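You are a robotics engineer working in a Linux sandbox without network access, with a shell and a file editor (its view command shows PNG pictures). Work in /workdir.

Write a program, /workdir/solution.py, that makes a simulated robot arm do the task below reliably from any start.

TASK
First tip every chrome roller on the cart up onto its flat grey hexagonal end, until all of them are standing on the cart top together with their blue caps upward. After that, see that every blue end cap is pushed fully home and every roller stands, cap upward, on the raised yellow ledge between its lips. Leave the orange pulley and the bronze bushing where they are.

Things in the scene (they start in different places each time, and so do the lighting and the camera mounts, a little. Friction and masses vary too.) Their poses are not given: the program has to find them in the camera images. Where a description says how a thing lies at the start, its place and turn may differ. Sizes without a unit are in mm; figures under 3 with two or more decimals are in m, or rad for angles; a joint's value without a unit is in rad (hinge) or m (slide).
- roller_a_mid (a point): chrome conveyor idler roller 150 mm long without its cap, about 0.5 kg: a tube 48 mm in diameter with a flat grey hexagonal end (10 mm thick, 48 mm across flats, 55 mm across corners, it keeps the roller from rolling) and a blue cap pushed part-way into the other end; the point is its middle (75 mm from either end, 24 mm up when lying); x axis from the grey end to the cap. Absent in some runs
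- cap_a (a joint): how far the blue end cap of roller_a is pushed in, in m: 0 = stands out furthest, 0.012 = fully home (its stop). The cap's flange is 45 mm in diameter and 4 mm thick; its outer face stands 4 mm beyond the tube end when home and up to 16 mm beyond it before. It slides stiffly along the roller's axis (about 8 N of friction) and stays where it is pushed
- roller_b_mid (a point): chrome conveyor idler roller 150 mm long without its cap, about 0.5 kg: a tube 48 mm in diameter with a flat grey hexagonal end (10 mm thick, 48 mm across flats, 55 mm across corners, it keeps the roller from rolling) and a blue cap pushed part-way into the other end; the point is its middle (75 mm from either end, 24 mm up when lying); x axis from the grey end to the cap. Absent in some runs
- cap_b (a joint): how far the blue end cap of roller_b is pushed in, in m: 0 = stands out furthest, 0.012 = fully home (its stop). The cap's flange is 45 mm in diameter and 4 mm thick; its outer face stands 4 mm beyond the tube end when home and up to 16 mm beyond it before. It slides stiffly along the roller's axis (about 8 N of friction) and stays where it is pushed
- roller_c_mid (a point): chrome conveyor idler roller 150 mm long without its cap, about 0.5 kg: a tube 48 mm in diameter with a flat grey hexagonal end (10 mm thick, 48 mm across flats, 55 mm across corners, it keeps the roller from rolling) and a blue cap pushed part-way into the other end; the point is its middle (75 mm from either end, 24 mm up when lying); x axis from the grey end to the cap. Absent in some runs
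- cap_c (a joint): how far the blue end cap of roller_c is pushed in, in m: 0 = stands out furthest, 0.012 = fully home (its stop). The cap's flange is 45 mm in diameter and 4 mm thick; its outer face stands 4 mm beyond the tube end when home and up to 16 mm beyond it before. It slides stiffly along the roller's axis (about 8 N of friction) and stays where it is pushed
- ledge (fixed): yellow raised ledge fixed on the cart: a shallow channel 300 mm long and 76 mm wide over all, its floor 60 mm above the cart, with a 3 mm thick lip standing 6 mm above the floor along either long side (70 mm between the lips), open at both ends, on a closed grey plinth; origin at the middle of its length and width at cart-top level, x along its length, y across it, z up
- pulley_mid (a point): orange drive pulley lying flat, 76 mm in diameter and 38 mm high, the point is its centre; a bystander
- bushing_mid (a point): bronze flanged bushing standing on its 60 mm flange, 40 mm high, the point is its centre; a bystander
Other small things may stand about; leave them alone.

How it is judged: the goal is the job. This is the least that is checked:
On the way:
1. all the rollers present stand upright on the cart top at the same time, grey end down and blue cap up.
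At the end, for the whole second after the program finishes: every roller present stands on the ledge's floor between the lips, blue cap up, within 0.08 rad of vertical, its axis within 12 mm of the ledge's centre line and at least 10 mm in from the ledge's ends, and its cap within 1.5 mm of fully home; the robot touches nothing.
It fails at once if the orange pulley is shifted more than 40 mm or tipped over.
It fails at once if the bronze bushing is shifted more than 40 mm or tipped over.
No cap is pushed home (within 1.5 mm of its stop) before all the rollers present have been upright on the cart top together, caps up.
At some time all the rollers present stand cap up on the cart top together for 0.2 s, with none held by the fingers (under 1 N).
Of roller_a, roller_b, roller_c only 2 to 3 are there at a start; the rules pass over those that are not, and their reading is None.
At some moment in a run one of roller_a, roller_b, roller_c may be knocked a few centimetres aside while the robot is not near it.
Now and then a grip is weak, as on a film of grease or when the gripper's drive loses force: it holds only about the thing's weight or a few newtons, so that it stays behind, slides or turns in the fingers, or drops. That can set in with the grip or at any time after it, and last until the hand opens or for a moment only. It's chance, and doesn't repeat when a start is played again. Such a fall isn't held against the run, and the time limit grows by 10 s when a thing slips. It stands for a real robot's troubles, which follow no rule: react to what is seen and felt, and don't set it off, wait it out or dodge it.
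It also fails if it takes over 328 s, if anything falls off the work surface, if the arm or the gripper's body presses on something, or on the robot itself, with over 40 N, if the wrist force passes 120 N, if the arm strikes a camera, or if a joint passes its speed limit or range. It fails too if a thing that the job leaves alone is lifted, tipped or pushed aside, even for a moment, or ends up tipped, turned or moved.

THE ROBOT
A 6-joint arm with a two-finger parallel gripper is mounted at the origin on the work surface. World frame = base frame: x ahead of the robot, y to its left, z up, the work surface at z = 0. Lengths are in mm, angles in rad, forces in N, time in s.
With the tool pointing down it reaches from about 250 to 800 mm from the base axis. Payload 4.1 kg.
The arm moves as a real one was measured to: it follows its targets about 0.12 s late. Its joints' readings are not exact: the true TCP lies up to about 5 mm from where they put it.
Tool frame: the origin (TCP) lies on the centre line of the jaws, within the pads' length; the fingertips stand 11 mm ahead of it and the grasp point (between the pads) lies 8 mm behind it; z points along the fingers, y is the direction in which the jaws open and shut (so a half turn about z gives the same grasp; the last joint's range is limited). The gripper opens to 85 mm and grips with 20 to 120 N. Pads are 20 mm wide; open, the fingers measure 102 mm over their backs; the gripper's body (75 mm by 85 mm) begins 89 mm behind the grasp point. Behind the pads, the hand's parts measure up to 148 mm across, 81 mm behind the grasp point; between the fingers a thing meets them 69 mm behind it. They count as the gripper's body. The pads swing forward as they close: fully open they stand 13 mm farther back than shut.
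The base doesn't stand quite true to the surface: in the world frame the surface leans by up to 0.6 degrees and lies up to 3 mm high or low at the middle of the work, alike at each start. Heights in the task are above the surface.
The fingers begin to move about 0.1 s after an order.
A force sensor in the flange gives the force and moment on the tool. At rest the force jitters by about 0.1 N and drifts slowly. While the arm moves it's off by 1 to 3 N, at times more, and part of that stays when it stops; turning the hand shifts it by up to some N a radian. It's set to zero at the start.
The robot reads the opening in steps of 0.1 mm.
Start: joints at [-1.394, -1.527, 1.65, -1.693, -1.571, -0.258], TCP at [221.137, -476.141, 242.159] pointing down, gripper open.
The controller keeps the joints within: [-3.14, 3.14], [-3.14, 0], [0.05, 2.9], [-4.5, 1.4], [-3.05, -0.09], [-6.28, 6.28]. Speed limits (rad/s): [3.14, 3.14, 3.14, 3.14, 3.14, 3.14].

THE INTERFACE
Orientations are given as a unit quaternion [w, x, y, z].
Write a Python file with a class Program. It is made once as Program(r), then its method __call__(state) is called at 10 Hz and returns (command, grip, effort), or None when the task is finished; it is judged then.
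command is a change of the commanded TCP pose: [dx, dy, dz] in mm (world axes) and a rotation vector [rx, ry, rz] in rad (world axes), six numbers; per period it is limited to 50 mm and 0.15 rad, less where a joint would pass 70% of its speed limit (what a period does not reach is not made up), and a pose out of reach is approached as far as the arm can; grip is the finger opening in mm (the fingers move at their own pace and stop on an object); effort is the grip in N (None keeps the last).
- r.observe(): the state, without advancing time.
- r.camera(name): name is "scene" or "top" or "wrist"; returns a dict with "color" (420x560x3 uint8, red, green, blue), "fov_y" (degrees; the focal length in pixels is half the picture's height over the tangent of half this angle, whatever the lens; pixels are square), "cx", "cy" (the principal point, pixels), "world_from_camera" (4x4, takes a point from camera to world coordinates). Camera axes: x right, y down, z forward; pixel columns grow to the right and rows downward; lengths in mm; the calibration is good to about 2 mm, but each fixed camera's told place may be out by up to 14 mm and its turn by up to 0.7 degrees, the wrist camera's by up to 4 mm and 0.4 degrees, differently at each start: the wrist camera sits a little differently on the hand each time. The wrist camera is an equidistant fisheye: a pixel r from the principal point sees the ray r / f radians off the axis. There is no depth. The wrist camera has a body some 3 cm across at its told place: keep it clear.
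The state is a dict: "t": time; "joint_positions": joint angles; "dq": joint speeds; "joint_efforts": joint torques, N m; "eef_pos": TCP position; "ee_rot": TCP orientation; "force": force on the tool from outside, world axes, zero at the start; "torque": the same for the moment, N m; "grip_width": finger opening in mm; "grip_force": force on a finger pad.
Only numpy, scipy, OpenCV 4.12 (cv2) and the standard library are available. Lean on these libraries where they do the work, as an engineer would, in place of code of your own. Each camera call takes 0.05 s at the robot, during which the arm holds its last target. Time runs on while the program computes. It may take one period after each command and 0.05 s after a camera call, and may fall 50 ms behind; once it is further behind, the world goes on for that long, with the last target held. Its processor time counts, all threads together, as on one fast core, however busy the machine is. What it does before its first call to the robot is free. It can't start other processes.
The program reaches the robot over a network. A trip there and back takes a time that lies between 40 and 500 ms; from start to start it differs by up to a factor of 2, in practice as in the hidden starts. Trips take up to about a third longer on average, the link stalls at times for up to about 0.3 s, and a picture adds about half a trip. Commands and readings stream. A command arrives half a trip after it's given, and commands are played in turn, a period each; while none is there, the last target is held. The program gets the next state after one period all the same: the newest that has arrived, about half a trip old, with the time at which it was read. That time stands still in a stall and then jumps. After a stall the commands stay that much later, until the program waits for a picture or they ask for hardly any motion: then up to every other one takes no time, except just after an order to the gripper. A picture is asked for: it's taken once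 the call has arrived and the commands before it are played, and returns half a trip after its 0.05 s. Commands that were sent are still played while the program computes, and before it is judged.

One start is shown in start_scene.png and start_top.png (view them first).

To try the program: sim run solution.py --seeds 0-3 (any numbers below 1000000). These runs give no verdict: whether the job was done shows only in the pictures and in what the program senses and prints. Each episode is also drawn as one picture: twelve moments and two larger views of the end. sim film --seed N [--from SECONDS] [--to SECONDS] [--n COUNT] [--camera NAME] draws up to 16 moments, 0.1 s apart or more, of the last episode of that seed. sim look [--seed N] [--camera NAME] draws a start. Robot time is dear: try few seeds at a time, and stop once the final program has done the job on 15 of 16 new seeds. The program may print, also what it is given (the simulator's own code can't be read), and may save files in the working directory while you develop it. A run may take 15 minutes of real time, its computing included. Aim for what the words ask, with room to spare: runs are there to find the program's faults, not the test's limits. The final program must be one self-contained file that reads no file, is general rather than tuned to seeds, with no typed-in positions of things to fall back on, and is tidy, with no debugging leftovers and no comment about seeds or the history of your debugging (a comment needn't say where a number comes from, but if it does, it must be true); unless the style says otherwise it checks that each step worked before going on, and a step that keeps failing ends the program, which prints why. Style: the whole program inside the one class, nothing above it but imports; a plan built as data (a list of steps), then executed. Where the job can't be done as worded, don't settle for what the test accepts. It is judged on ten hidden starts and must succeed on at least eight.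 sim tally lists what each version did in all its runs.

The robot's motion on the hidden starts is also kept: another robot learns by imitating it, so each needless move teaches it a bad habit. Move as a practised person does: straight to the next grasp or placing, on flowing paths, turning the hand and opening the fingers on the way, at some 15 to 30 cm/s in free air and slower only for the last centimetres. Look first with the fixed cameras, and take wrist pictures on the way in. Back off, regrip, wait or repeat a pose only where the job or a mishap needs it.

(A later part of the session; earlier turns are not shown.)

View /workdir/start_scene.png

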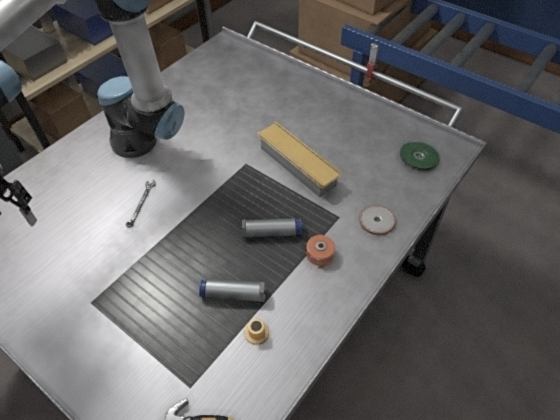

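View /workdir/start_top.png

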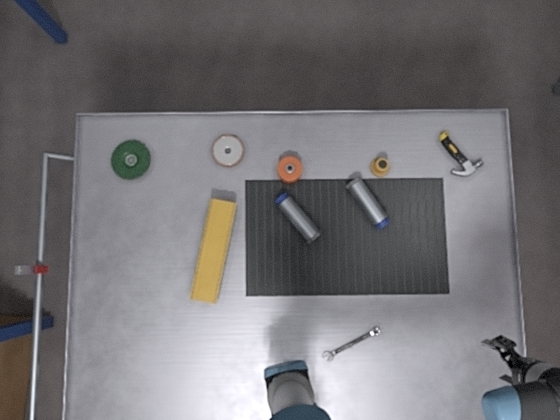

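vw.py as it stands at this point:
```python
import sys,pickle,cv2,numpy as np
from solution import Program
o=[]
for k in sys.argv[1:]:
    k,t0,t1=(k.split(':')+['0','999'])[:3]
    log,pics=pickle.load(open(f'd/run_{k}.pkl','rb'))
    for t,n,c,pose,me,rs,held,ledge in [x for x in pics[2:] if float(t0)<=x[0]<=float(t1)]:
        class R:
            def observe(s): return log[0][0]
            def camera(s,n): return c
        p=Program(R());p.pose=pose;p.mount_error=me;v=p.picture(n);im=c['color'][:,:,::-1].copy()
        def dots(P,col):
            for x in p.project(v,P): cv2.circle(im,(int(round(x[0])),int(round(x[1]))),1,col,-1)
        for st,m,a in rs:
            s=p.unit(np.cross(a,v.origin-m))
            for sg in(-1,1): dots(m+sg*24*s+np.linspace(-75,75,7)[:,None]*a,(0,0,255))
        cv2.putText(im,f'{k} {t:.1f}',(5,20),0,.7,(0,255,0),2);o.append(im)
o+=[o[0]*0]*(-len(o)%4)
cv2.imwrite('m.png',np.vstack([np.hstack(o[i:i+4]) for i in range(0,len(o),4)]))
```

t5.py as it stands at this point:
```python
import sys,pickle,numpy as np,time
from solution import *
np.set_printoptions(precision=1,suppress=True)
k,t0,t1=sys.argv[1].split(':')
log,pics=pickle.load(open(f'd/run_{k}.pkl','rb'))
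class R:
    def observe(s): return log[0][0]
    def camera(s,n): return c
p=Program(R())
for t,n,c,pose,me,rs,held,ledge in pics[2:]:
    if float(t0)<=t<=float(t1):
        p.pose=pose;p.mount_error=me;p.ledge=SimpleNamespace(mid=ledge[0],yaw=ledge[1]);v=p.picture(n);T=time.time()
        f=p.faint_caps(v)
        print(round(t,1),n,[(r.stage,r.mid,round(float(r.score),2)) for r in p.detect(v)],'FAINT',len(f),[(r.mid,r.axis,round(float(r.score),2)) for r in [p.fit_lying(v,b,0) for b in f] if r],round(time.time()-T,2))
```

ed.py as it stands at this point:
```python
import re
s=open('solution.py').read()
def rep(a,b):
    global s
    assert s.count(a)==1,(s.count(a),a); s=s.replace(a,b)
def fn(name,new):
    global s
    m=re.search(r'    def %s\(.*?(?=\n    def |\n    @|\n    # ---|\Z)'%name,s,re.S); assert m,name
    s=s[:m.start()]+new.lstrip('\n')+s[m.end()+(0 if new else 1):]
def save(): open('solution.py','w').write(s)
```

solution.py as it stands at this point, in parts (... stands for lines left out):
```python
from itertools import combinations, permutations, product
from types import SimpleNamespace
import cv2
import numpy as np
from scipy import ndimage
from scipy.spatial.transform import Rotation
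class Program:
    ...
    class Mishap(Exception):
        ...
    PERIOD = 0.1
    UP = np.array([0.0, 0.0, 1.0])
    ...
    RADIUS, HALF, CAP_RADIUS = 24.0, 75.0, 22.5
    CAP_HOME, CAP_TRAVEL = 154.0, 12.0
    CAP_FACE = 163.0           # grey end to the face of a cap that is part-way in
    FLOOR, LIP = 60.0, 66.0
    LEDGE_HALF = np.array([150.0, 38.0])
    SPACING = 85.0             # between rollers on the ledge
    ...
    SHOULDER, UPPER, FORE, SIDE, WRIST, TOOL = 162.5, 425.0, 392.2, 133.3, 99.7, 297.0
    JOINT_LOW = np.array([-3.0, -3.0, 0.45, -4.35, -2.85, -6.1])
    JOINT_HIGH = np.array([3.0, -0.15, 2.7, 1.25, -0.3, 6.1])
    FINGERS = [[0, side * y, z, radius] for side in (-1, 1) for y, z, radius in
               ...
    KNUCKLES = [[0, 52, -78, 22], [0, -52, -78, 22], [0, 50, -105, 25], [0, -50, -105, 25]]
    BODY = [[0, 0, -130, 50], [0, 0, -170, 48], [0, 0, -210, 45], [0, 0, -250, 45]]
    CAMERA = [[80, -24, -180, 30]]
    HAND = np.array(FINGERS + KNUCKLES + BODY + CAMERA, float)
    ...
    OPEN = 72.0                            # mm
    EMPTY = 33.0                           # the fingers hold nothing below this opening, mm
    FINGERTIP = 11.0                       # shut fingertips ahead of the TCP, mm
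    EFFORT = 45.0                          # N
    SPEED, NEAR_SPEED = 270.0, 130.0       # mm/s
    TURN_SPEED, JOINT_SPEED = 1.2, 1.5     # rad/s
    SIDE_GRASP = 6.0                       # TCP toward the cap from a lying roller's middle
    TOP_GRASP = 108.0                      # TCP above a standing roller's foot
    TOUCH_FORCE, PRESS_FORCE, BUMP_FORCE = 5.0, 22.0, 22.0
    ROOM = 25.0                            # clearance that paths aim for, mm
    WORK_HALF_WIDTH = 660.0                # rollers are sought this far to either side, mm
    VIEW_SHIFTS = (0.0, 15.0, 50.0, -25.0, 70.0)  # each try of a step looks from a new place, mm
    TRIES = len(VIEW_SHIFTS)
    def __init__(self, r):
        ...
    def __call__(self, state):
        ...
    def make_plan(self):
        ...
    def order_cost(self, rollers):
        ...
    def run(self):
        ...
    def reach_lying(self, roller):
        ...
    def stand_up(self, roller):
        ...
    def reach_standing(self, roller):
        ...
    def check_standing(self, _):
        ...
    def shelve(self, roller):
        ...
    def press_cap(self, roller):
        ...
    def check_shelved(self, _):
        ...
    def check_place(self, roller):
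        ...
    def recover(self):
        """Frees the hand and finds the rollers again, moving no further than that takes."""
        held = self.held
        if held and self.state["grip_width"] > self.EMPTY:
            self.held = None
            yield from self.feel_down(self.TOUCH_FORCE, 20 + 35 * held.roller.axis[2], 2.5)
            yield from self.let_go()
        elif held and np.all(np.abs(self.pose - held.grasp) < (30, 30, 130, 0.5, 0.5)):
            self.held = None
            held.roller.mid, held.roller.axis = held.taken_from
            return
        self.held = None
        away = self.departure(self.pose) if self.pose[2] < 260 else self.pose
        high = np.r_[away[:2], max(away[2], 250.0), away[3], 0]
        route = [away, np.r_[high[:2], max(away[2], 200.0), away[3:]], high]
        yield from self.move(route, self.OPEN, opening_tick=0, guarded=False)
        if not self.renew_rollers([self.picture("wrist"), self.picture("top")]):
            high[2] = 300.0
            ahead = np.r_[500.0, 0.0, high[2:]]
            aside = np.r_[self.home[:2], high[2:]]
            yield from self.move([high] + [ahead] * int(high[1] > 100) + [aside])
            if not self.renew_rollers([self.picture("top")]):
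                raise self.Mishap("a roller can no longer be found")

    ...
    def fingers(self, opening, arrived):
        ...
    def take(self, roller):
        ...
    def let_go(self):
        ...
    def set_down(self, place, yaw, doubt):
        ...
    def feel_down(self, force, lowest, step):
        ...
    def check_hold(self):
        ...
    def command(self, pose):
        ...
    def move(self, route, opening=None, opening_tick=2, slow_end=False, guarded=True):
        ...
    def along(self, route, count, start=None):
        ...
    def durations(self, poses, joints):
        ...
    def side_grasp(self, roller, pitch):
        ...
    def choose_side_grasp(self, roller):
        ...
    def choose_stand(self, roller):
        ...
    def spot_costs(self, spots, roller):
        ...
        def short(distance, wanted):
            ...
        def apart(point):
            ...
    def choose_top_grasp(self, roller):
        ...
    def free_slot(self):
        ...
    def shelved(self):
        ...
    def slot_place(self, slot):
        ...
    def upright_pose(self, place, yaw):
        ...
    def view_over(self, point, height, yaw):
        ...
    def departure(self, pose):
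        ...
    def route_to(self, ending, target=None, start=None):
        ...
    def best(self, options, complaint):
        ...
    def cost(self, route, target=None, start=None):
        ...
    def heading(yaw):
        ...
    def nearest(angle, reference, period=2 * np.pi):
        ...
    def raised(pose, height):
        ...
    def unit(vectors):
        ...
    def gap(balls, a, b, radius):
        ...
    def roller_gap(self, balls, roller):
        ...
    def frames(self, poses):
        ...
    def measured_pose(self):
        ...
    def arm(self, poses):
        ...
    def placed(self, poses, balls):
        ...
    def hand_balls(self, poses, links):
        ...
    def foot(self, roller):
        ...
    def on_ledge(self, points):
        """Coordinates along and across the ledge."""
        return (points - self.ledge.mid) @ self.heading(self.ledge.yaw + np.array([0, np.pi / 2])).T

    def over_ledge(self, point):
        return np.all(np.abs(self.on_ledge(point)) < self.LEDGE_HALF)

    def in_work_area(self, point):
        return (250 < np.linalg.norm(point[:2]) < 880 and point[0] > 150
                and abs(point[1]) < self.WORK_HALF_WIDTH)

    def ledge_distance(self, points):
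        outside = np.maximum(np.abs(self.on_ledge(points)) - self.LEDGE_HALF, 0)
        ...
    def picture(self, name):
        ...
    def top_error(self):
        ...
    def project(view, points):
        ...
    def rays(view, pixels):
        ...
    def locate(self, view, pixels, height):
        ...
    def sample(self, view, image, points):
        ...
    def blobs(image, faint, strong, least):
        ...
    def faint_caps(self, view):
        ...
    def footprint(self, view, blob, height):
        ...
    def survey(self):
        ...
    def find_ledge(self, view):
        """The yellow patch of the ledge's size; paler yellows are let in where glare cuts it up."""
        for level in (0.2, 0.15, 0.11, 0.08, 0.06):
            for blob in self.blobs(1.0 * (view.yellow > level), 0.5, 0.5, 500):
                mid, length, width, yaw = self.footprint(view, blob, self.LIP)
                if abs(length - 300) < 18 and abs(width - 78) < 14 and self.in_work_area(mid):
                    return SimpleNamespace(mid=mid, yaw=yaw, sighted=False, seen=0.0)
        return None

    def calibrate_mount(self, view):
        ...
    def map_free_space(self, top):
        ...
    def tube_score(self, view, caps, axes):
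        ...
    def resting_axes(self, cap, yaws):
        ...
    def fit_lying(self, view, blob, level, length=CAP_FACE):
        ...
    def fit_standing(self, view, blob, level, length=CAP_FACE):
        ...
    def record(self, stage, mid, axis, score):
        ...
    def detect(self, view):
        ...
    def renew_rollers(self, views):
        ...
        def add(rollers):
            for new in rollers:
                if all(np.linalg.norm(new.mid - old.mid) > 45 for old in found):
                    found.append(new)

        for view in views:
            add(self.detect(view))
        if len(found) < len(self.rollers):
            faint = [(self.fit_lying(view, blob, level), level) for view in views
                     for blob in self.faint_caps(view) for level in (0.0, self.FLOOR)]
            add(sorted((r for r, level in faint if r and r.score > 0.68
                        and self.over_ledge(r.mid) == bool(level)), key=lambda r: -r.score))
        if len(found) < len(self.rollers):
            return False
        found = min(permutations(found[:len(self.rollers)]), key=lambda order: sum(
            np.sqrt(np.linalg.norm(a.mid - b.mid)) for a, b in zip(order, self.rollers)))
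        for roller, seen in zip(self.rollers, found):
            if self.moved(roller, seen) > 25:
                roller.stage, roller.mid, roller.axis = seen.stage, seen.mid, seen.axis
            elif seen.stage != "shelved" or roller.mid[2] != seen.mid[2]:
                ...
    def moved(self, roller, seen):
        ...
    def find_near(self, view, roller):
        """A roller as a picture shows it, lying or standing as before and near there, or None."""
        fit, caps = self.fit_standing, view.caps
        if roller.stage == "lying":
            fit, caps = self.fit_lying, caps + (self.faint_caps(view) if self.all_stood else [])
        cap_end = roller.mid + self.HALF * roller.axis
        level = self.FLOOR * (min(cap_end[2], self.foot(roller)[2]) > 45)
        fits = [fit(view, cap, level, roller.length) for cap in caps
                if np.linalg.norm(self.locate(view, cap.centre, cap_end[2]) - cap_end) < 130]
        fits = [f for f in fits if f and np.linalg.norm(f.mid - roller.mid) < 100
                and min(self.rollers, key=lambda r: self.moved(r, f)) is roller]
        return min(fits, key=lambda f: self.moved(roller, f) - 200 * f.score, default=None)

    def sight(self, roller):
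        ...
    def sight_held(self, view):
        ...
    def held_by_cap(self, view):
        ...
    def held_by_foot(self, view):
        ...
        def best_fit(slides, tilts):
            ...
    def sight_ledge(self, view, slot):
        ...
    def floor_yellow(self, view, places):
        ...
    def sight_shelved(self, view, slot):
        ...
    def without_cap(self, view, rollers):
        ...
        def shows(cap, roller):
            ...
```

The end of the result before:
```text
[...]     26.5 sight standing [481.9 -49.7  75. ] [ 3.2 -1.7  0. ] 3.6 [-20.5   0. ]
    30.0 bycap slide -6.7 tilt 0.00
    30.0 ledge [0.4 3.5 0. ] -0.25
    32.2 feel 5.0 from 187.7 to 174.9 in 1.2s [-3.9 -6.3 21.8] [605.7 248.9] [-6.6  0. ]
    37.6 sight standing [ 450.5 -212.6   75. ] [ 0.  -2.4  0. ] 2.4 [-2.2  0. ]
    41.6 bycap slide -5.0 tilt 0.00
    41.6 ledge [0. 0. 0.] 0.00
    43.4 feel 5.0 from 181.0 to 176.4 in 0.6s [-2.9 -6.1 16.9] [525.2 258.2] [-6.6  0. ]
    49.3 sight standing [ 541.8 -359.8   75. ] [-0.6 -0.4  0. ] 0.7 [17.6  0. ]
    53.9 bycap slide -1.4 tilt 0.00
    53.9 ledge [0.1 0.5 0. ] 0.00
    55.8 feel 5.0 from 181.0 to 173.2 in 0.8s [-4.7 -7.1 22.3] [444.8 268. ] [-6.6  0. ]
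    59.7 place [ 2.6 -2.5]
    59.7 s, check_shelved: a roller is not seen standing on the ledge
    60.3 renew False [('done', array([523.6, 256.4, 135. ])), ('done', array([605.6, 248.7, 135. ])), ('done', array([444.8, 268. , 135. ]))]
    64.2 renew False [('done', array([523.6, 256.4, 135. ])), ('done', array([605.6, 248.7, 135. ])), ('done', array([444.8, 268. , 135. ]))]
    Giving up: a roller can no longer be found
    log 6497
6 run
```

```bash
cd /workdir; python3 vw.py 4624:39:40 4624:52:70 6497:41:42 6497:53:70; python3 t5.py 4624:58:70; python3 t5.py 6497:59:70
```

View /workdir/m.png

```text
58.3 wrist [('shelved', array([467.9, 285.6, 135. ]), 0.7), ('shelved', array([391.3, 274.8, 135. ]), 0.7)] FAINT 5 [] 0.01
59.1 wrist [('shelved', array([467.4, 285.5, 135. ]), 0.7), ('shelved', array([391.3, 274.9, 135. ]), 0.7)] FAINT 5 [] 0.01
59.1 top [] FAINT 10 [(array([441.7, 267. ,  98.2]), array([-0. , -0.4, -0.9]), 0.55), (array([401., 189.,  24.]), array([-0.8, -0.6,  0. ]), 0.37), (array([339.6, 512.7,  24. ]), array([-1. , -0.1,  0. ]), 0.62), (array([231.1, 450.5,  24. ]), array([ 0.2, -1. ,  0. ]), 0.45), (array([283.9, 494.3,  24. ]), array([-1. , -0.2,  0. ]), 0.58)] 0.06
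63.0 top [('shelved', array([477.7, 289.2, 135. ]), 0.7), ('shelved', array([400.5, 279. , 135. ]), 0.7)] FAINT 5 [] 0.01
59.7 wrist [('shelved', array([525.5, 257. , 135. ]), 0.7), ('shelved', array([447.5, 266.7, 135. ]), 0.7)] FAINT 6 [] 0.01
60.3 wrist [('shelved', array([525.9, 256.6, 135. ]), 0.7), ('shelved', array([448.1, 266.4, 135. ]), 0.7)] FAINT 7 [] 0.01
60.3 top [] FAINT 7 [(array([300.6, 429.1,  24. ]), array([ 0.1, -1. ,  0. ]), 0.42)] 0.03
64.2 top [('shelved', array([532.8, 264.1, 135. ]), 0.7), ('shelved', array([453.3, 273.5, 135. ]), 0.7)] FAINT 7 [] 0.01
```

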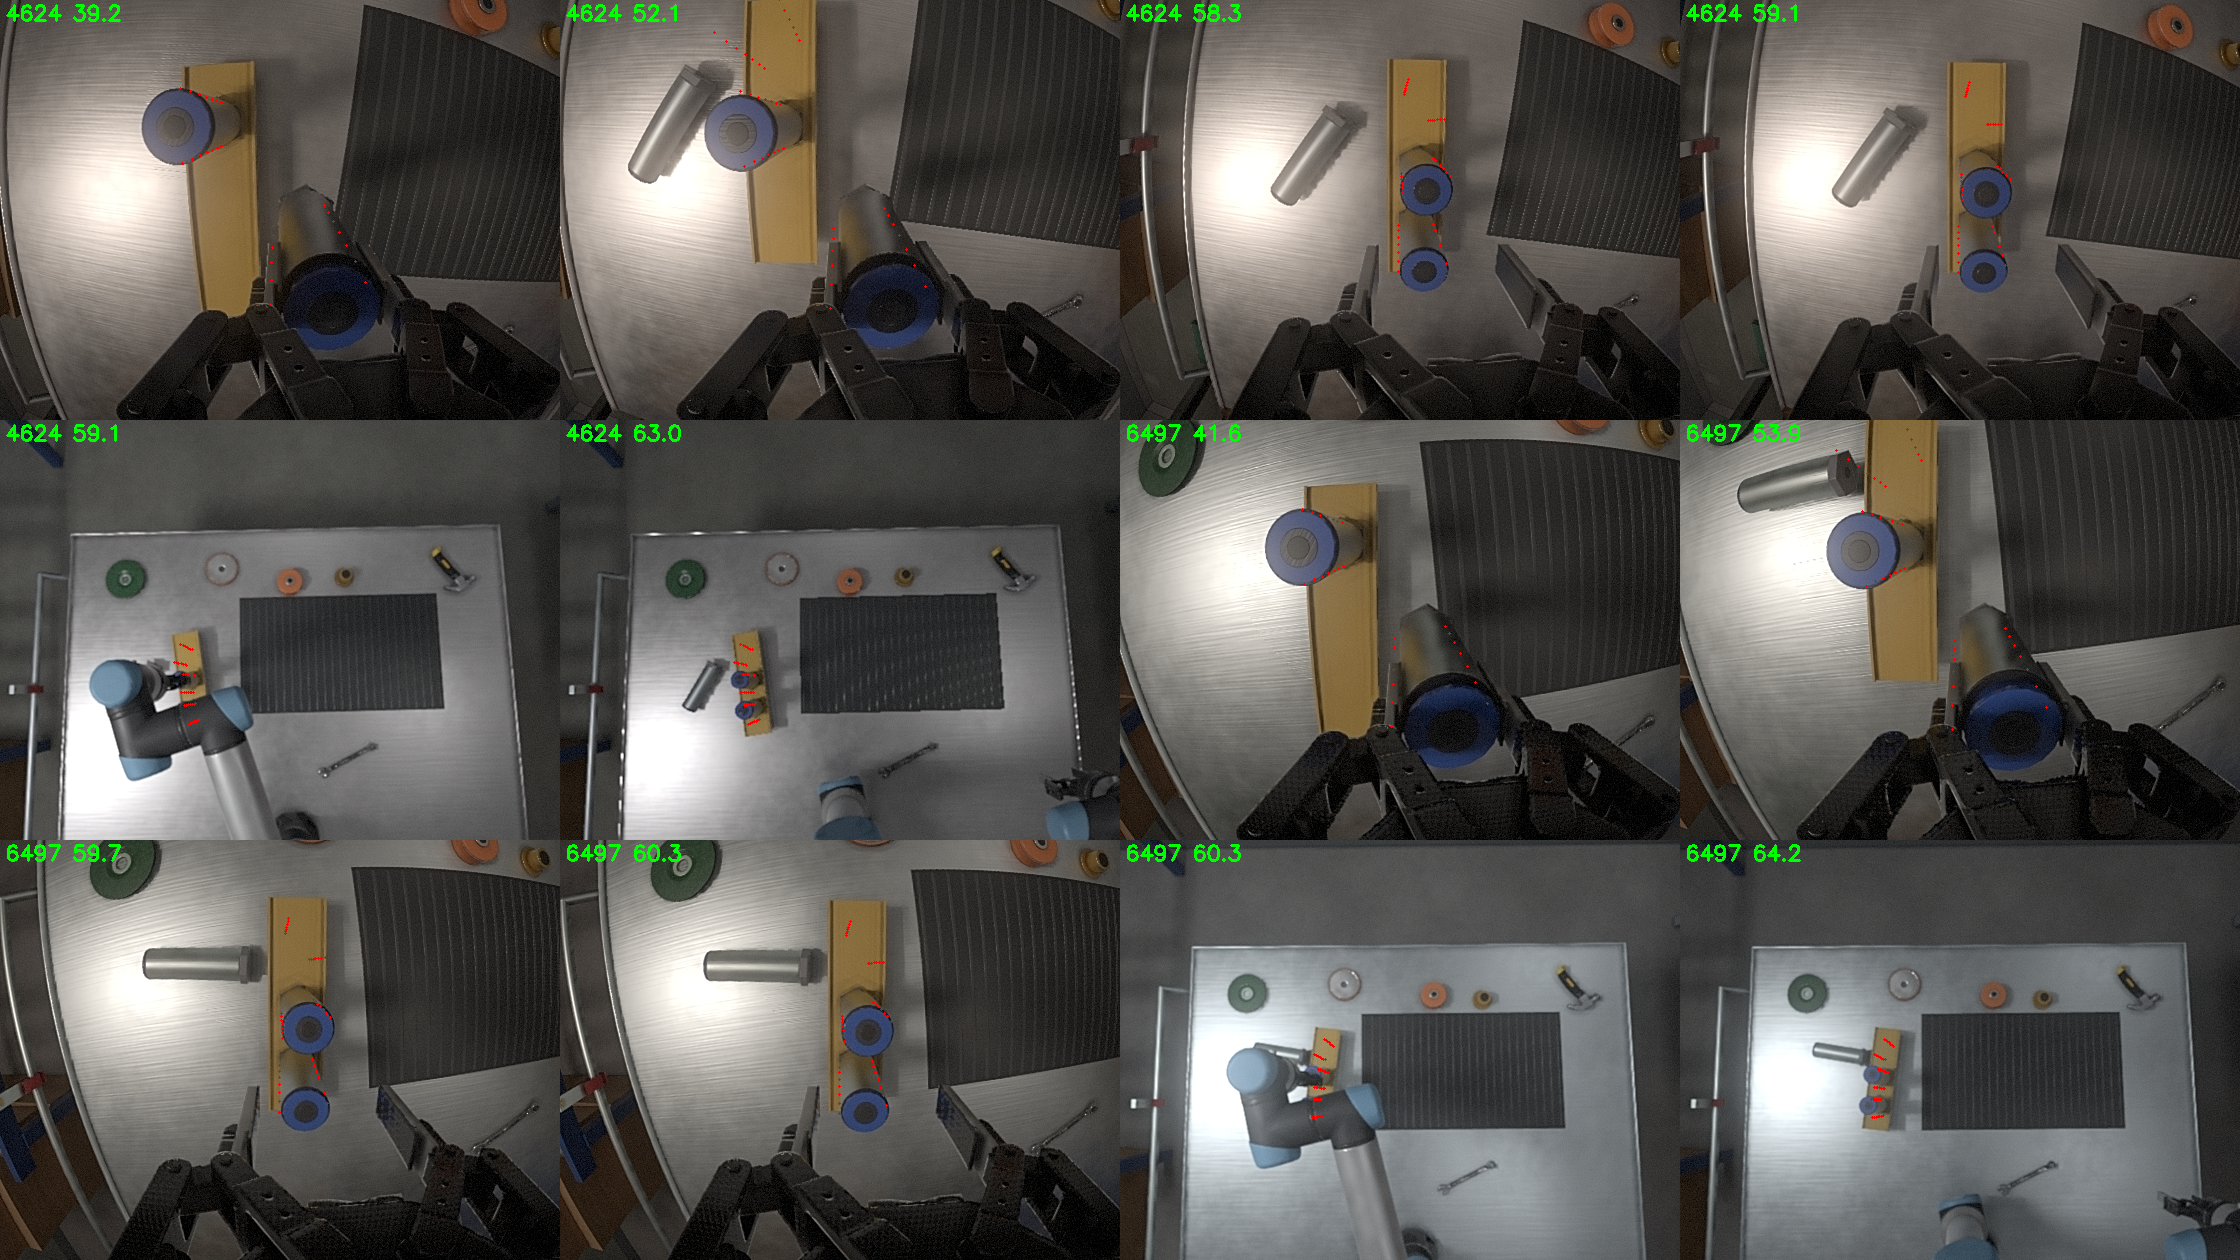

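```bash
cd /workdir; cat > e5.py <<'E'
from ed import *
fn("renew_rollers",'''
    def find_tube(self, view, roller, others):
        """A lost roller found by its bare tube, lying near where it last was, or None.

        The cap is taken to point the way it toppled; if that end has been looked at in vain,
        the other way.
        """
        centre = np.r_[roller.mid[:2], self.RADIUS]
        along, across = np.arange(-328, 329, 8.0)[:, None, None], np.arange(-330, 331, 3.0)[:, None]
        mids, axes = [], []
        for yaw in np.radians(np.arange(0, 180, 4.0)):
            grid = centre + along * self.heading(yaw) + across * self.heading(yaw + np.pi / 2)
            slope = np.tanh(np.gradient(self.sample(view, view.light, grid), axis=1) / 0.08)
            stripes = cv2.blur(np.abs(cv2.blur(slope, (1, 17))), (17, 1))
            peaks = grid[(stripes > 0.35) & (stripes == ndimage.maximum_filter(stripes, 9))]
            for shift in (-6, -3, 0, 3, 6):
                mids.append(peaks + shift * self.heading(yaw + np.pi / 2))
                axes.append(np.tile(self.heading(yaw), (len(peaks), 1)))
        mids, axes = np.vstack(mids), np.vstack(axes)
        if not len(mids):
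            return None
        scores = self.tube_score(view, mids + 79 * axes, axes)
        in_front = [self.placed(self.pose[None], np.array(self.FINGERS + self.KNUCKLES))[0]]
        in_front += [np.r_[r.mid + t * r.axis, 30] for r in others for t in (-60, -20, 20, 60)]
        for index in np.argsort(-scores)[:(scores > 0.72).sum()]:
            mid, axis = mids[index], axes[index]
            if (self.in_work_area(mid, 50) and self.ledge_distance(mid) > 20
                    and self.gap(np.vstack(in_front), view.origin, mid, 0) > 0):
                tried = roller.stage == "lying" and np.linalg.norm(mid - roller.mid) < 35
                toward = -roller.axis if tried else mid - centre
                return self.record("lying", mid, axis * np.sign(axis @ toward), scores[index])
        return None

    def renew_rollers(self, views):
        """Renews the record of the rollers if the pictures show them all; says if they did."""
        found = []

        def add(rollers):
            for new in rollers:
                if new and all(np.linalg.norm(new.mid - old.mid) > 45 for old in found):
                    found.append(new)

        for view in views:
            add(self.detect(view))
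        if len(found) < len(self.rollers):
            faint = [(self.fit_lying(views[0], blob, level), level)
                     for blob in self.faint_caps(views[0]) for level in (0.0, self.FLOOR)]
            add(sorted((r for r, level in faint if r and r.score > 0.7
                        and self.over_ledge(r.mid) == bool(level)), key=lambda r: -r.score))
        rollers = min(permutations(self.rollers), key=lambda order: sum(
            np.sqrt(np.linalg.norm(a.mid - b.mid)) for a, b in zip(order, found)))
        if len(found) == len(rollers) - 1:
            add([self.find_tube(views[0], rollers[-1], found)])
        if len(found) < len(rollers):
            return False
        for roller, seen in zip(rollers, found):
            if seen.stage != "shelved" or self.moved(roller, seen) > 25 or not roller.settled:
                roller.stage, roller.mid, roller.axis = seen.stage, seen.mid, seen.axis
        self.all_stood |= all(r.stage == "standing" for r in self.rollers)
        return True
'''.replace("or not roller.settled","or roller.mid[2] != seen.mid[2]"))
fn("in_work_area",'''
    def in_work_area(self, point, margin=0.0):
        return (250 + margin < np.linalg.norm(point[:2]) < 920 - margin and point[0] > 150
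                and abs(point[1]) < self.WORK_HALF_WIDTH - margin)
''')
rep("cap_end) < 130]","cap_end) < 190]")
save()
E
python3 e5.py; cat > t7.py <<'E'
import sys,pickle,numpy as np,time,glob
exec(open('solution.py').read().replace('scores > 0.72','scores > 0.45'))
np.set_printoptions(precision=1,suppress=True)
for f in sorted(glob.glob('d/run_*')):
    log,pics=pickle.load(open(f,'rb'))
    class R:
        def observe(s): return log[0][0]
        def camera(s,n): return c
    p=Program(R())
    for t,n,c,pose,me,rs,held,ledge in pics[2:]:
        if all(r[0]=='done' for r in rs) and (n=='wrist' or pose[1]<-400):
            p.pose=pose;p.mount_error=me;p.ledge=SimpleNamespace(mid=ledge[0],yaw=ledge[1]);v=p.picture(n);T=time.time()
            r=p.find_tube(v,p.record('done',ledge[0],p.UP,1),p.detect(v));print(f[6:10],round(t,1),n,r and (r.mid,r.axis,round(float(r.score),2)),round(time.time()-T,2))
E
python3 t7.py
```

```text
2147 62.8 wrist (array([593.6,  64.3,  24. ]), array([0., 0., 0.]), 0.76) 0.19
2666 47.2 wrist (array([461. , -31.2,  24. ]), array([-1., -0., -0.]), 0.74) 0.21
2936 64.8 wrist (array([567.9, 141.4,  24. ]), array([1., 0., 0.]), 0.81) 0.19
3340 63.1 wrist (array([554.7, 133. ,  24. ]), array([1., 0., 0.]), 0.82) 0.21
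4078 40.7 wrist (array([461. , 131.3,  24. ]), array([0., 0., 0.]), 0.8) 0.19
4509 64.7 wrist (array([470.5, 136.3,  24. ]), array([-1., -0., -0.]), 0.87) 0.21
4620 65.9 wrist (array([443.9, 139.4,  24. ]), array([1., 0., 0.]), 0.75) 0.22
4624 58.3 wrist (array([445.1, -28.5,  24. ]), array([-1., -0., -0.]), 0.79) 0.2
4624 59.1 wrist (array([445.1,  55.5,  24. ]), array([-1., -0., -0.]), 0.78) 0.19
4624 63.0 top (array([462.7, 455.3,  24. ]), array([-0.8,  0.5,  0. ]), 0.8) 0.11
5408 58.5 wrist (array([571. ,  95.7,  24. ]), array([1., 0., 0.]), 0.83) 0.25
5719 57.9 wrist (array([601.4, 416.2,  24. ]), array([-0.1,  1. ,  0. ]), 0.96) 0.21
5719 58.5 wrist (array([602.2, 406.8,  24. ]), array([-0.2,  1. ,  0. ]), 0.95) 0.22
5719 78.3 wrist (array([503.2, -69.9,  24. ]), array([-1., -0., -0.]), 0.8) 0.2
6259 63.1 wrist (array([554.4, 138.5,  24. ]), array([1., 0., 0.]), 0.84) 0.21
6440 40.2 wrist (array([484.9,   5.3,  24. ]), array([-1., -0., -0.]), 0.8) 0.19
6497 59.7 wrist (array([843.6, 195.7,  24. ]), array([ 1. , -0.1, -0. ]), 1.04) 0.21
6497 60.3 wrist (array([603.9, 398.9,  24. ]), array([0.2, 1. , 0. ]), 0.98) 0.19
6497 64.2 top (array([612.5, 413.6,  24. ]), array([0.2, 1. , 0. ]), 1.08) 0.13
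6822 64.5 wrist (array([445.9, 134.7,  24. ]), array([-1., -0., -0.]), 0.77) 0.2
```

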